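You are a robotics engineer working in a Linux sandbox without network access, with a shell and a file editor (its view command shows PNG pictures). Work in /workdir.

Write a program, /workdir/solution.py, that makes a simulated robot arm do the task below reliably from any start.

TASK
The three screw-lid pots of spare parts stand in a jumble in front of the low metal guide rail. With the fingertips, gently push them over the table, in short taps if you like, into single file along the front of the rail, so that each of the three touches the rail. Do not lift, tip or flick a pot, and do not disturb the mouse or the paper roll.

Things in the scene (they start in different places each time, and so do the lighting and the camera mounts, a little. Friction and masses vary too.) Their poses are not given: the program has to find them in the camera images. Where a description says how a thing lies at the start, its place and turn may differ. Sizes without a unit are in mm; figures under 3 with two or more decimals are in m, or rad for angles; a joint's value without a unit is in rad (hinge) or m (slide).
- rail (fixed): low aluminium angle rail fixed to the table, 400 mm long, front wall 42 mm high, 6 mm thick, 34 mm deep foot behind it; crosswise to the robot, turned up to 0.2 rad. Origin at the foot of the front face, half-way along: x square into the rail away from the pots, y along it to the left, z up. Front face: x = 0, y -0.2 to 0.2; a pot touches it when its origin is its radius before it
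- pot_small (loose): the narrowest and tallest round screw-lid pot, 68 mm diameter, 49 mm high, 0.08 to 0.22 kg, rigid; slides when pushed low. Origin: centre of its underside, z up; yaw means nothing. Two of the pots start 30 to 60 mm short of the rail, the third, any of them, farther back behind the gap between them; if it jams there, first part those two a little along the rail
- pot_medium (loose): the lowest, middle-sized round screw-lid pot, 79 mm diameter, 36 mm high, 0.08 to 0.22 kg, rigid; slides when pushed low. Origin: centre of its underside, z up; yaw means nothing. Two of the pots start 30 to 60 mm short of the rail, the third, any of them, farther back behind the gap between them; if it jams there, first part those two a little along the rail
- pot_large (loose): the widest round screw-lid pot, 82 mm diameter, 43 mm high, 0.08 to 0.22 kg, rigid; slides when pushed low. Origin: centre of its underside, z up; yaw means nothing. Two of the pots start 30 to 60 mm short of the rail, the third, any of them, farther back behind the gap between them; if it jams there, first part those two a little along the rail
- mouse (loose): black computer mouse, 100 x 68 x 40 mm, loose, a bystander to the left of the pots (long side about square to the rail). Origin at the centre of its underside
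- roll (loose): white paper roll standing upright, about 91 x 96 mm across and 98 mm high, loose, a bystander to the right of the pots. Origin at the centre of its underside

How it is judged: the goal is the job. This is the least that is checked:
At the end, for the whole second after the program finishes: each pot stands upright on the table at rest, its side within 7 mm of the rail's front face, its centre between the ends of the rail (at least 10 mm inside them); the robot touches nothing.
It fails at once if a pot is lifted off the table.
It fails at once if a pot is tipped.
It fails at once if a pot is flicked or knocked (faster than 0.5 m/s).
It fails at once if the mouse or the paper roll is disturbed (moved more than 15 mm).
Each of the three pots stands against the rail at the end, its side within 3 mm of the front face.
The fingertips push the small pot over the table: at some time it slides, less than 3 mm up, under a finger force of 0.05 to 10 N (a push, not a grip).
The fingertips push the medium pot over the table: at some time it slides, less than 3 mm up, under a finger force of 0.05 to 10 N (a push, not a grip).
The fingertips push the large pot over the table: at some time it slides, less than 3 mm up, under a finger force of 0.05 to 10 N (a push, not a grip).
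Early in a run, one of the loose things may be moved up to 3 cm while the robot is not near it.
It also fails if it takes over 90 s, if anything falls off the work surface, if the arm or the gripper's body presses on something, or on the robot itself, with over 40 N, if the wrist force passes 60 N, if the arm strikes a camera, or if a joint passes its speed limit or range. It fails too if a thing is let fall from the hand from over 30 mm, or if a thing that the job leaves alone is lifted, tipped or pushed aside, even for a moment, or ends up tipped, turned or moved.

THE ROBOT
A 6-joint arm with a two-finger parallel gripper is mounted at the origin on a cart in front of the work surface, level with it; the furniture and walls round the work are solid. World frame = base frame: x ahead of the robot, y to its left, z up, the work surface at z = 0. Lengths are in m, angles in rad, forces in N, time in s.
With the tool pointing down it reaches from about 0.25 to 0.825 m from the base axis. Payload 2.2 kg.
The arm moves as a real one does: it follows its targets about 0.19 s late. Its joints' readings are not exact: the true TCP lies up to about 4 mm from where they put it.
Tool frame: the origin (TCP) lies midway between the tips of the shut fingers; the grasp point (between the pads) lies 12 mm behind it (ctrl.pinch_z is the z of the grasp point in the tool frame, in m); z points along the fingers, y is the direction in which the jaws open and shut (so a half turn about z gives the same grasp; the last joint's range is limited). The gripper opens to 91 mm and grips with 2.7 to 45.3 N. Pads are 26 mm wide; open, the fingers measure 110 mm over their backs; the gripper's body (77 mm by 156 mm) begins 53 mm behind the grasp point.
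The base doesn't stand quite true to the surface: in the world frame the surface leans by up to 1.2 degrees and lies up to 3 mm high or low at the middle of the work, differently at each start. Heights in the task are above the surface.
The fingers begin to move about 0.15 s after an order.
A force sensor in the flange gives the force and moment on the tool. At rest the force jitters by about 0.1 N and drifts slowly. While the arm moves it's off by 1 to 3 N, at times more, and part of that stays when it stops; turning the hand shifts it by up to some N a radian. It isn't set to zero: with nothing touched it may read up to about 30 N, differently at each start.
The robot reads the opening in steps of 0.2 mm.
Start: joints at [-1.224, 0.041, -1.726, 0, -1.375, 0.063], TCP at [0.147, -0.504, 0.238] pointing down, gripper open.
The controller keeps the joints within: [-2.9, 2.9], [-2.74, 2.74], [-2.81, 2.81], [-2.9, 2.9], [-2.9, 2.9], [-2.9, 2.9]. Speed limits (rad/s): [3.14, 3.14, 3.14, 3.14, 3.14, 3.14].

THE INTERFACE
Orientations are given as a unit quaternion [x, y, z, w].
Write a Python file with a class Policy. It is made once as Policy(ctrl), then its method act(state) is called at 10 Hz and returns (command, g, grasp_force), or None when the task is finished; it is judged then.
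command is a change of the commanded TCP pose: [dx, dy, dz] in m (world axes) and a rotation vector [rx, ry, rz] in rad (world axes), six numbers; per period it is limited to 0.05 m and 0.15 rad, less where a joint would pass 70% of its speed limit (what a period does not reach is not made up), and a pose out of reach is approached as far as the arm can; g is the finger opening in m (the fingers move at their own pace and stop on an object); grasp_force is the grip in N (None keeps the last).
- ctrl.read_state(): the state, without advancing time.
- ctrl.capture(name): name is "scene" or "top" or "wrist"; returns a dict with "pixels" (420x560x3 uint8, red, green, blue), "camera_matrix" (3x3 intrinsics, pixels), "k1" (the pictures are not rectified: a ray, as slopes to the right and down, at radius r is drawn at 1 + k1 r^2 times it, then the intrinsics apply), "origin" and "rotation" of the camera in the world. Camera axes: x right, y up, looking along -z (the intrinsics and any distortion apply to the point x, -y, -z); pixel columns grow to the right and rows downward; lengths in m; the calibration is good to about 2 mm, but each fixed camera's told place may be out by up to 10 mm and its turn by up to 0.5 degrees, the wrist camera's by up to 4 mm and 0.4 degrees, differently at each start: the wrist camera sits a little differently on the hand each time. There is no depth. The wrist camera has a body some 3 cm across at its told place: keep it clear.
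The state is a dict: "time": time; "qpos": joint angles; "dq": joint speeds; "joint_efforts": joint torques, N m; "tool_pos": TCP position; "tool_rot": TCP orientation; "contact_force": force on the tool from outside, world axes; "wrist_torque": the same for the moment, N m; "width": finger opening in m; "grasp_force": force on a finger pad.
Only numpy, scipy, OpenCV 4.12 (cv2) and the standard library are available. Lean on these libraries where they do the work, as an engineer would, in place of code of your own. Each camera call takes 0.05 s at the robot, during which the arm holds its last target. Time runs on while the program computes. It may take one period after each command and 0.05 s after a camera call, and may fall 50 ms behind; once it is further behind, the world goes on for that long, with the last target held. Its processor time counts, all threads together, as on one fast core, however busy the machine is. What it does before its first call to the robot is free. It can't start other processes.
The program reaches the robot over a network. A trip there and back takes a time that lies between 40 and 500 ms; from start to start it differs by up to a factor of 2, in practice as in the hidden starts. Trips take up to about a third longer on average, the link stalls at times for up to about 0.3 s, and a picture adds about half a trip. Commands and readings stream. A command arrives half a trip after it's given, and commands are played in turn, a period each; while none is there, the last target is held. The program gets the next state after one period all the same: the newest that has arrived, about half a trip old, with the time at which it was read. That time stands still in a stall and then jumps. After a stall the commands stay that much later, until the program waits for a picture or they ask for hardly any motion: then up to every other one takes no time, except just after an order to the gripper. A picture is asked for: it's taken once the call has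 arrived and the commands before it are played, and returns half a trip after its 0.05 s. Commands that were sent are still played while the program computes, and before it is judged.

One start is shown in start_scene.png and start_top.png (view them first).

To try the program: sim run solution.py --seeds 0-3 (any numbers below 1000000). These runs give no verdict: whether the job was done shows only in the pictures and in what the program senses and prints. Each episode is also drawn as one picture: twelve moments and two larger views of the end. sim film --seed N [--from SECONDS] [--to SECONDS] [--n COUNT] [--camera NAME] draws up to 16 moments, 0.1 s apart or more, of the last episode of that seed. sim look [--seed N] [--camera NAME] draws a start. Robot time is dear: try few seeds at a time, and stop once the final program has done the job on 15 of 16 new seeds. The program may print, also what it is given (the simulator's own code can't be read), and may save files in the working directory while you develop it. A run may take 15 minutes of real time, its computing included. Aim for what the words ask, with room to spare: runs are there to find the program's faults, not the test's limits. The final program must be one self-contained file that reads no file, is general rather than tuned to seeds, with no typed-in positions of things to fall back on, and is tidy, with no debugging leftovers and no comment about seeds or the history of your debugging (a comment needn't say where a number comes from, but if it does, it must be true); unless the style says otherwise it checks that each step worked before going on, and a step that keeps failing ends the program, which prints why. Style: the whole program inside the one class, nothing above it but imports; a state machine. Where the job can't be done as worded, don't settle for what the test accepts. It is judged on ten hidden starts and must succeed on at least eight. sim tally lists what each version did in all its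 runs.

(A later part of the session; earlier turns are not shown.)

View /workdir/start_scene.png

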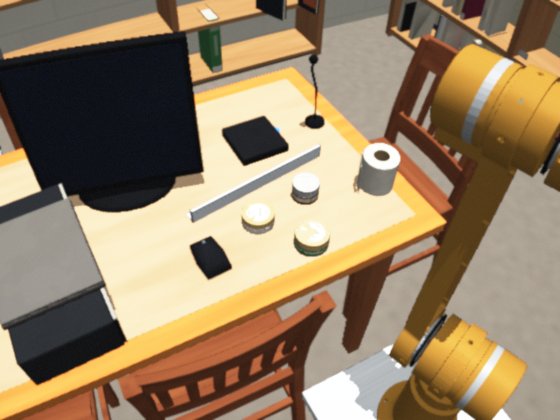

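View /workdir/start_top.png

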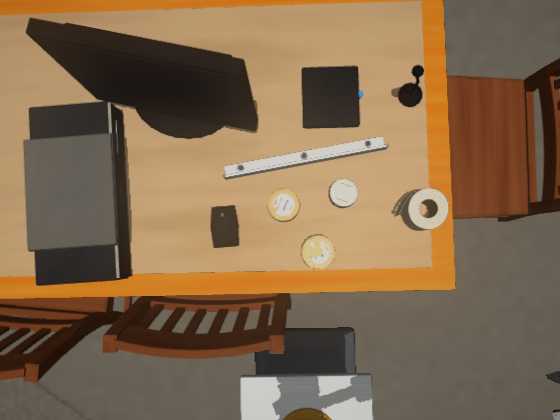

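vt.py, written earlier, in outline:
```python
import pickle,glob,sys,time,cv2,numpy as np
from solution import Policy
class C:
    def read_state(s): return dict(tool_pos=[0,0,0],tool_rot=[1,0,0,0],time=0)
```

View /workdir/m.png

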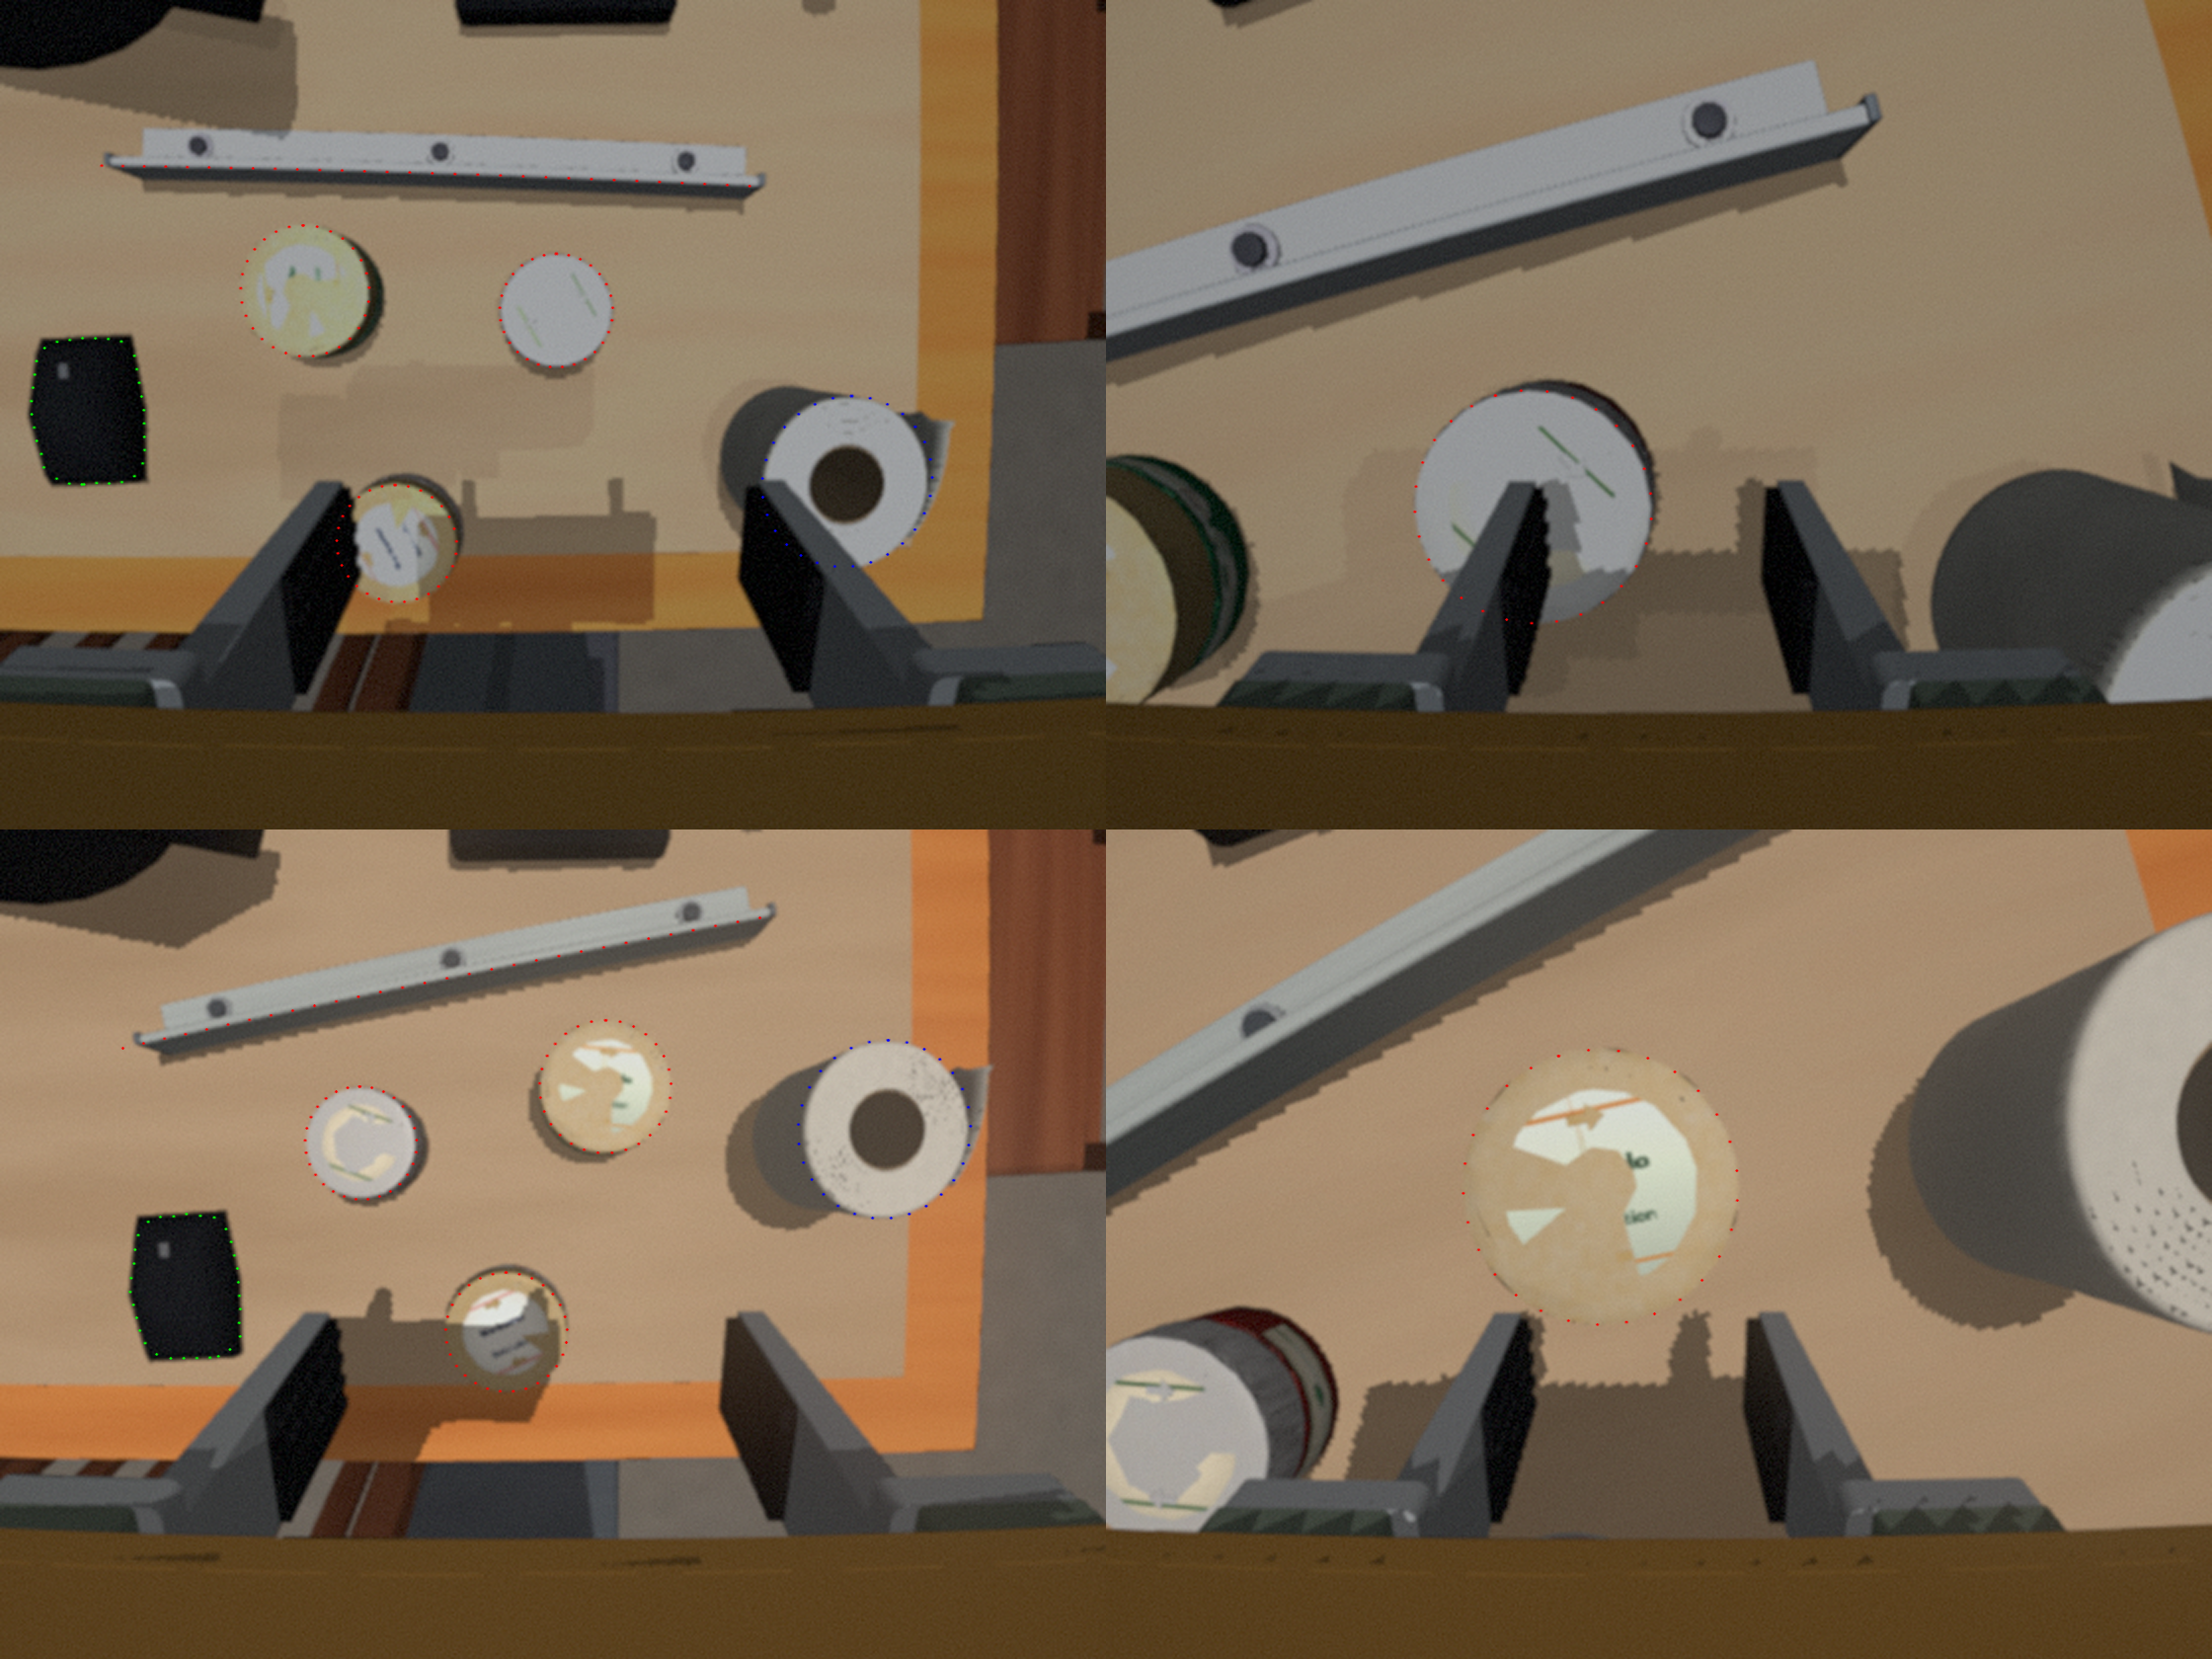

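```bash
cd /workdir; sim run dev.py --seeds 1
```

```text
seed 1: ran (51.12 s, 1.11 s of it while the program computed)
  peaks (forces smoothed over 0.04 s; joint_speed as a share of its limit): {'wrist_N': 6.19, 'joint_speed': 0.32}
  printed:
    2.9 s: gaps to the rail [ 53.7 182.4  41.7] mm
       pots [[-88.0, 63.0], [-222.0, 1.0], [-83.0, -89.0]] roll [-138. -228.] mouse [-158.  207.] [1.82, 1.22, 1.05, 0.99, 0.47, 33.57, 38.82, 39.93, 1.0, 0.94, 0.99]
       job 2 lane -93 head -0.42 cost 0.3 [42. 62. 71. 28. 61.]
       locate aim 2 [0.5 0.8] z -0.8 score 0.84 share 0.97
       locate push 2 [-4.   0.4] z -0.9 score 0.83 share 0.97
      large pot: 16.1 mm to go
       locate push 2 [-0.1  0.7] z -1.0 score 0.96 share 0.98
      large pot: 1.6 mm to go
        tap 0 rise 0.00 [ 0.03  0.02 -0.92] 0.13576329809438903 0.049242 [-0.77 -0.07 -0.48]
        tap 1 rise -0.00 [ 0.23 -1.03 -1.09] 0.13820552558172494 0.049242 [-0.08  0.01 -0.34]
        tap 2 rise 0.56 [-0.53 -0.07 -0.63] 0.13453907682560384 0.049242 [-0.34 -0.11 -0.52]
        tap 3 rise 0.27 [-0.14 -0.57 -0.73] 0.3132086808909662 0.049242 [-0.22  0.04 -0.41]
        tap 4 rise 1.52 [-1.44 -0.36 -1.19] 0.5929735000245273 0.049242 [-0.54 -0.09 -0.5 ]
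        tap 5 rise 3.58 [-3.47 -0.77  0.24] 1.414804419049176 0.049242 [-0.71 -0.22 -0.71]
    17.4 s: gaps to the rail [ 53.8 182.9  -0.3] mm
       pots [[-88.0, 63.0], [-222.0, 0.0], [-41.0, -92.0]] roll [-138. -229.] mouse [-158.  207.] [1.82, 1.22, 1.06, 1.16, 0.47, 33.65, 38.95, 40.18, 1.0, 0.95, 0.98]
       job 0 lane 72 head 0.14 cost 0.1 [ 27.  62.  75. 156.  78.]
       locate aim 0 [1. 0.] z -4.4 score 1.21 share 1.00
       locate push 0 [-4.5 -1.1] z -3.3 score 1.20 share 1.00
      small pot: 17.8 mm to go
       locate push 0 [-0.   0.1] z -3.7 score 1.27 share 1.00
      small pot: 1.4 mm to go
        tap 0 rise 0.00 [-0.35  0.58 -0.43] 0.16061421589711244 0.040716 [-0.88  0.02 -0.81]
        tap 1 rise 1.08 [-1.3  -0.16  0.  ] 0.41656954261270585 0.040716 [-0.43 -0.08 -0.83]
        tap 2 rise 2.23 [-2.51  0.01  0.05] 0.8744308882160112 0.040716 [-0.7  -0.15 -0.94]
        tap 3 rise 3.87 [-4.01 -0.88  1.11] 1.6460382618242875 0.040716 [-0.95 -0.21 -1.02]
    30.7 s: gaps to the rail [  0.3 184.4   0.2] mm
       pots [[-34.0, 73.0], [-224.0, 0.0], [-41.0, -92.0]] roll [-139. -231.] mouse [-159.  208.] [1.8, 1.19, 1.06, 1.19, 0.47, 33.67, 39.22, 40.38, 1.0, 0.96, 0.99]
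       job 1 lane -6 head 0.00 cost 0.1 [ 18.  77. 138.  99. 133.]
       locate aim 1 [1.4 1.4] z 0.9 score 0.93 share 1.00
       locate push 1 [-4.3 -0.4] z -0.0 score 0.89 share 0.97
       locate push 1 [ 0.1 -0. ] z -0.5 score 1.08 share 0.97
      medium pot: 10.0 mm to go
       locate push 1 [0.1 0. ] z -0.6 score 1.13 share 0.98
      medium pot: 1.5 mm to go
        tap 0 rise 0.00 [-0.72 -0.04 -0.34] 0.13625958886223088 0.047328 [-0.7   0.03 -0.44]
        tap 1 rise -1.05 [ 0.3   0.25 -1.06] 0.11656861955998465 0.047328 [-0.05 -0.16 -0.25]
        tap 2 rise -0.19 [-0.56  0.15 -0.7 ] 0.09420642429176951 0.047328 [-0.47  0.14 -0.55]
        tap 3 rise 0.74 [-1.46 -0.09 -0.35] 0.4223117881338112 0.047328 [-0.37  0.05 -0.5 ]
        tap 4 rise 2.88 [-3.63 -0.13 -0.02] 1.0485879618863692 0.047328 [-0.6  -0.05 -0.6 ]
        tap 5 rise 5.47 [-6.18 -0.64  1.69] 2.082406368208467 0.047328 [-0.84 -0.15 -0.69]
    49.0 s: gaps to the rail [ 0.  -0.1 -0.2] mm
    done: all three pots stand against the rail
    log 01ac0cd9
seed 1 drawn, picture: /workdir/pics/film_5_1.png
1 run
```

View /workdir/pics/film_5_1.png

```bash
cd /workdir; cat > show.py <<'E'
from vt import *
L,T=pickle.load(open(f'data/r_{sys.argv[1]}.pkl','rb'))
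I=[d['pixels'][...,::-1] for d in L[1:]]
while len(I)%4: I.append(I[0]*0)
cv2.imwrite('m.png',cv2.resize(np.vstack([np.hstack(I[k:k+4]) for k in range(0,len(I),4)]),None,fx=.85,fy=.85,interpolation=cv2.INTER_AREA))
if len(sys.argv)>2:
  for t in T:
    if float(sys.argv[2])<t['time']<float(sys.argv[3]): print('%.2f'%t['time'],t['phase'],(t['cmd']*1e3).round(1),(t['tool_pos']*1e3).round(1),t['contact_force'].round(1),'%.2f'%t['grasp_force'])
E
python3 show.py 01ac0cd9 5 17
```

View /workdir/m.png

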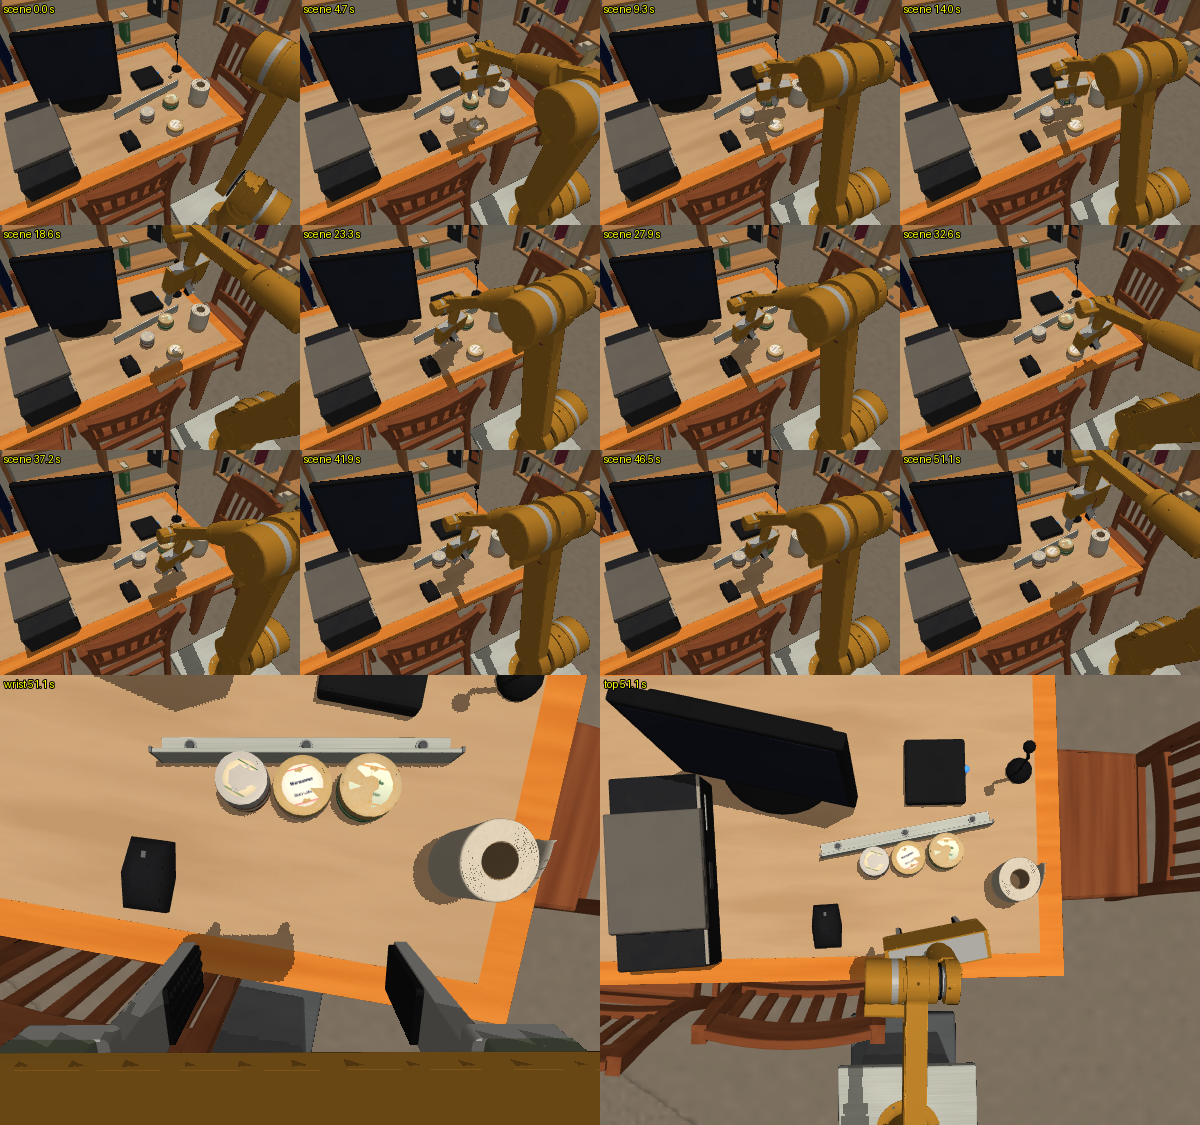

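```text
5.58 push [542.5 -86.9  76. ] [542.4 -87.1  79.1] [ 3.2 -1.9 -2.3] 0.00
5.67 push [542.5 -86.5  68.7] [542.3 -87.1  79. ] [ 3.  -1.5 -2.3] 0.00
5.76 push [542.6 -86.1  61.5] [542.3 -87.1  78.9] [ 2.7 -1.6 -2.3] 0.00
5.85 push [542.6 -85.9  58.2] [542.2 -87.1  78.8] [ 2.8 -1.9 -2.2] 0.00
5.98 push [542.6 -85.9  55.7] [542.5 -87.1  76.9] [ 1.3 -2.4 -2.5] 0.00
6.08 push [542.6 -85.9  49.3] [542.5 -87.2  72.7] [ 3.6 -2.3 -1.4] 0.00
6.14 push [542.6 -85.9  40.5] [542.3 -87.2  68.4] [ 3.1 -1.2 -2.6] 0.00
6.27 push [542.6 -85.9  30.9] [541.7 -87.2  61.1] [ 2.5 -1.5 -2.5] 0.00
6.38 push [542.6 -85.9  22.1] [541.9 -87.2  57.2] [ 2.3 -1.6 -2.8] 0.00
6.47 push [542.6 -85.9  15.7] [542.2 -87.2  53.5] [ 3.5 -2.  -3.3] 0.00
6.57 push [542.6 -85.9  13.2] [542.3 -87.2  47.7] [ 3.1 -1.  -2.7] 0.00
6.65 push [544.  -86.2  13.2] [542.3 -86.9  41.9] [ 3.1 -1.8 -2.3] 0.00
6.78 push [547.4 -87.   13.2] [542.3 -86.4  31.8] [ 2.7 -1.1 -2.9] 0.00
6.87 push [551.4 -87.9  13.2] [542.1 -86.1  24.2] [ 4.  -0.9 -2.9] 0.00
6.97 push [554.8 -88.7  13.2] [541.9 -85.9  17.7] [ 3.  -1.3 -2.1] 0.00
7.08 push [556.2 -89.   13.2] [542.1 -85.9  13.9] [ 3.  -2.1 -2.4] 0.00
7.17 push [557.5 -89.   13.2] [541.5 -85.8  11.4] [ 2.6 -1.4 -2.9] 0.00
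7.27 push [560.9 -88.8  13.2] [541.4 -85.8   8.9] [ 2.6 -2.5 -3.2] 0.00
7.38 push [565.7 -88.5  13.2] [547.3 -86.3  10. ] [ 2.7 -2.3 -2.4] 0.00
7.46 push [571.2 -88.1  13.2] [552.  -86.7  11.4] [ 3.1 -1.9 -2.2] 0.00
7.56 push [576.7 -87.8  13.2] [555.5 -87.1  12.2] [ 2.8 -2.2 -2.9] 0.00
7.67 push [581.5 -87.5  13.2] [557.8 -87.9  12.5] [ 3.3 -2.3 -2.8] 0.00
7.78 push [584.8 -87.3  13.2] [560.7 -88.2  12.6] [ 2.7 -1.9 -2.1] 0.17
7.88 push [586.1 -87.2  13.2] [564.9 -88.6  12.6] [ 2.9 -1.6 -3.4] 0.14
7.97 push [586.1 -87.2  13.2] [570.  -89.1  12.7] [ 3.4 -1.5 -2.3] 0.14
8.06 push [586.1 -87.2  13.2] [574.3 -89.5  12.7] [ 1.7 -0.1 -2.9] 0.13
8.18 push [586.1 -87.2  13.2] [580.  -89.7  12.7] [ 3.  -2.1 -3.2] 0.13
8.28 push [586.1 -87.2  13.2] [583.  -89.2  12.6] [ 1.9 -2.3 -3. ] 0.13
8.89 push [586.3 -87.2  13.2] [585.8 -87.2  12.8] [ 2.5 -2.1 -2.8] 0.12
8.98 push [586.9 -87.1  13.2] [585.8 -87.2  12.8] [ 2.2 -1.7 -2.9] 0.13
9.06 push [587.8 -86.9  13.2] [585.8 -87.2  12.7] [ 2.2 -1.9 -2.9] 0.13
9.18 push [589.  -86.7  13.2] [585.8 -87.2  12.7] [ 2.5 -2.  -2.8] 0.13
9.27 push [590.3 -86.4  13.2] [585.9 -87.2  12.7] [ 2.4 -1.6 -2.9] 0.14
9.40 push [591.8 -86.1  13.2] [586.2 -87.2  12.7] [ 2.1 -1.6 -3.3] 0.14
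9.50 push [593.3 -85.8  13.2] [586.7 -87.1  12.7] [ 2.7 -2.  -3.1] 0.14
9.60 push [594.8 -85.5  13.2] [587.6 -86.8  12.7] [ 2.7 -1.3 -2.6] 0.14
9.68 push [596.3 -85.3  13.2] [588.6 -86.5  12.7] [ 3.1 -1.9 -2.8] 0.14
9.80 push [597.6 -85.   13.2] [590.1 -86.2  12.7] [ 1.7 -2.4 -2.2] 0.14
9.89 push [598.8 -84.8  13.2] [591.3 -85.9  12.7] [ 2.3 -2.  -3.5] 0.14
9.99 push [599.7 -84.6  13.2] [592.7 -85.6  12.7] [ 2.1 -2.2 -4. ] 0.13
10.08 push [600.2 -84.5  13.2] [594.1 -85.4  12.7] [ 3.6 -2.2 -2.8] 0.13
10.20 push [600.4 -84.4  13.2] [595.8 -85.1  12.7] [ 3.6 -1.8 -2.7] 0.13
10.30 push [600.4 -84.4  13.2] [597.1 -85.   12.7] [ 3.4 -2.2 -3.4] 0.13
10.41 push [600.4 -84.4  13.2] [598.3 -84.8  12.7] [ 2.9 -2.1 -2.8] 0.13
10.50 push [600.4 -84.4  13.2] [599.1 -84.6  12.7] [ 3.3 -1.3 -2.7] 0.14
10.59 push [600.4 -84.4  13.2] [599.7 -84.5  12.7] [ 3.  -1.5 -3.3] 0.14
11.31 seat [600.7 -84.4  13.2] [600.1 -84.4  12.7] [ 3.2 -1.9 -3.4] 0.14
11.42 seat [600.9 -84.3  13.2] [600.1 -84.4  12.7] [ 3.1 -1.9 -3.3] 0.14
11.52 seat [600.9 -84.3  13.2] [600.1 -84.4  12.7] [ 3.3 -2.  -3.1] 0.14
11.62 seat [600.9 -84.3  13.2] [600.1 -84.4  12.7] [ 3.2 -2.1 -3.5] 0.14
11.70 seat [600.9 -84.3  13.2] [600.1 -84.4  12.6] [ 3.  -2.3 -3.3] 0.13
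11.81 seat [600.9 -84.3  13.2] [600.3 -84.4  12.6] [ 2.6 -2.1 -3.5] 0.17
11.91 seat [600.9 -84.3  13.2] [600.8 -84.4  12.9] [ 3.  -2.2 -3.2] 0.14
11.98 seat [600.9 -84.3  13.2] [600.9 -84.3  12.9] [ 3.2 -2.6 -3.5] 0.14
12.12 seat [601.2 -84.3  13.2] [600.9 -84.3  12.9] [ 3.1 -2.5 -3.2] 0.14
12.21 seat [601.4 -84.3  13.2] [600.9 -84.3  12.9] [ 2.9 -2.3 -3.3] 0.14
12.32 seat [601.4 -84.3  13.2] [600.9 -84.3  12.9] [ 3.3 -2.4 -3.2] 0.14
12.42 seat [601.4 -84.3  13.2] [600.6 -84.3  12.8] [ 3.  -2.7 -2.8] 0.03
12.52 seat [601.4 -84.3  13.2] [600.6 -84.3  12.8] [ 2.8 -2.2 -2.7] 0.03
12.59 seat [601.4 -84.3  13.2] [600.6 -84.3  12.8] [ 2.9 -1.8 -2.7] 0.03
12.71 seat [601.4 -84.3  13.2] [600.4 -84.3  12.3] [ 2.8 -2.  -2.1] 0.00
12.82 seat [601.4 -84.3  13.2] [601.1 -84.4  12.7] [ 2.5 -1.6 -3. ] 0.13
12.91 seat [601.7 -84.2  13.2] [601.2 -84.4  12.8] [ 2.7 -1.7 -3.4] 0.14
13.03 seat [601.9 -84.2  13.2] [601.2 -84.4  12.8] [ 2.6 -1.6 -3.1] 0.14
13.07 seat [601.9 -84.2  13.2] [601.2 -84.4  12.8] [ 2.8 -1.9 -3.1] 0.14
13.21 seat [601.9 -84.2  13.2] [601.2 -84.4  12.8] [ 2.6 -2.  -2.8] 0.14
13.32 seat [601.9 -84.2  13.2] [601.2 -84.   12.8] [ 3.4 -1.5 -3.2] 0.11
13.39 seat [601.9 -84.2  13.2] [601.3 -84.   12.8] [ 3.2 -1.6 -3. ] 0.10
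13.51 seat [601.9 -84.2  13.2] [601.3 -84.   12.7] [ 2.8 -1.6 -2.4] 0.15
13.59 seat [601.9 -84.2  13.2] [601.7 -84.1  12.8] [ 2.9 -2.1 -3.1] 0.31
13.72 seat [602.2 -84.1  13.2] [601.7 -84.1  12.7] [ 2.7 -1.6 -3.2] 0.30
13.78 seat [602.4 -84.1  13.2] [601.7 -84.1  12.7] [ 2.6 -1.7 -3.2] 0.30
13.92 seat [602.4 -84.1  13.2] [601.7 -84.1  12.7] [ 2.7 -1.5 -3.1] 0.30
14.02 seat [602.4 -84.1  13.2] [601.7 -84.1  12.7] [ 2.7 -1.7 -3.4] 0.30
14.12 seat [602.4 -84.1  13.2] [601.7 -84.1  12.7] [ 2.8 -1.8 -3.3] 0.30
14.21 seat [602.4 -84.1  13.2] [601.7 -84.1  12.7] [ 2.7 -1.7 -3.1] 0.30
14.27 seat [602.4 -84.1  13.2] [601.7 -84.1  12.7] [ 2.8 -1.8 -3.3] 0.30
14.42 seat [602.4 -84.1  13.2] [601.9 -84.2  12.7] [ 1.6 -1.9 -3.6] 0.59
14.52 seat [602.7 -84.   13.2] [601.9 -84.2  12.7] [ 1.5 -1.7 -3.3] 0.62
14.62 seat [602.9 -84.   13.2] [601.9 -84.2  12.7] [ 1.5 -1.6 -3.4] 0.62
14.69 seat [602.9 -84.   13.2] [601.9 -84.2  12.7] [ 1.5 -1.9 -3.4] 0.63
14.82 seat [602.9 -84.   13.2] [601.9 -84.2  12.7] [ 1.4 -1.9 -3.3] 0.63
14.89 seat [602.9 -84.   13.2] [601.9 -84.1  12.7] [ 1.6 -1.7 -3.5] 0.63
15.02 seat [602.9 -84.   13.2] [601.9 -84.2  12.7] [ 1.5 -2.  -3.2] 0.63
15.11 seat [602.9 -84.   13.2] [602.1 -84.2  12.6] [ 0.2 -2.5 -2.7] 1.21
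15.21 seat [602.9 -84.   13.2] [602.2 -84.2  12.5] [-0.5 -2.3 -2.1] 1.41
15.32 survey [601.4 -83.6  13.2] [602.2 -84.2  12.5] [-0.4 -2.1 -2.2] 1.47
15.43 survey [598.  -82.8  13.2] [602.2 -84.2  12.5] [-0.3 -2.2 -2.2] 1.49
15.49 survey [594.7 -82.1  13.2] [602.2 -84.2  12.5] [-0.5 -2.2 -2.3] 1.51
15.62 survey [593.2 -81.7  13.2] [602.2 -84.2  12.5] [-0.4 -2.2 -2.6] 1.53
15.72 survey [593.2 -81.7  19.8] [602.3 -84.2  12.6] [ 1.3 -2.3 -3.3] 0.77
15.81 survey [593.2 -81.7  35.7] [602.5 -83.8  12.7] [ 2.9 -1.5 -3.9] 0.00
15.92 survey [593.2 -81.7  54.5] [602.1 -83.1  14.3] [ 3.5 -1.3 -3. ] 0.00
16.01 survey [593.2 -81.7  70.4] [598.4 -82.3  14. ] [ 3.3 -2.8 -2.3] 0.00
16.09 survey [593.2 -81.7  77. ] [595.7 -81.9  14.4] [ 2.6 -2.7 -3.4] 0.00
16.21 survey [588.  -79.6  87.4] [594.8 -81.8  21.3] [ 2.9 -1.6 -3.7] 0.00
16.32 survey [574.5 -74.2 115. ] [591.1 -81.9  33.6] [ 4.3 -1.  -2.5] 0.00
16.41 survey [555.5 -66.5 153.9] [588.8 -81.8  46.7] [ 3.7 -1.6 -3.5] 0.00
16.52 survey [533.6 -57.7 198.5] [590.3 -81.8  63.9] [ 2.8 -1.6 -3.8] 0.00
16.59 survey [511.7 -48.8 243.1] [590.4 -81.6  71.7] [ 3.  -1.2 -3. ] 0.00
16.73 survey [492.6 -41.1 282. ] [586.2 -78.6  93.9] [ 4.  -0.1 -4.3] 0.00
16.82 survey [479.1 -35.7 309.6] [577.2 -74.2 120.4] [ 3.9  0.2 -5.3] 0.00
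16.91 survey [474.  -33.6 320. ] [561.9 -67.9 153.3] [ 4.7 -2.1 -3.9] 0.00
16.98 survey [474.  -33.6 320. ] [549.1 -62.6 180.6] [ 1.9 -1.3 -1.6] 0.00
```

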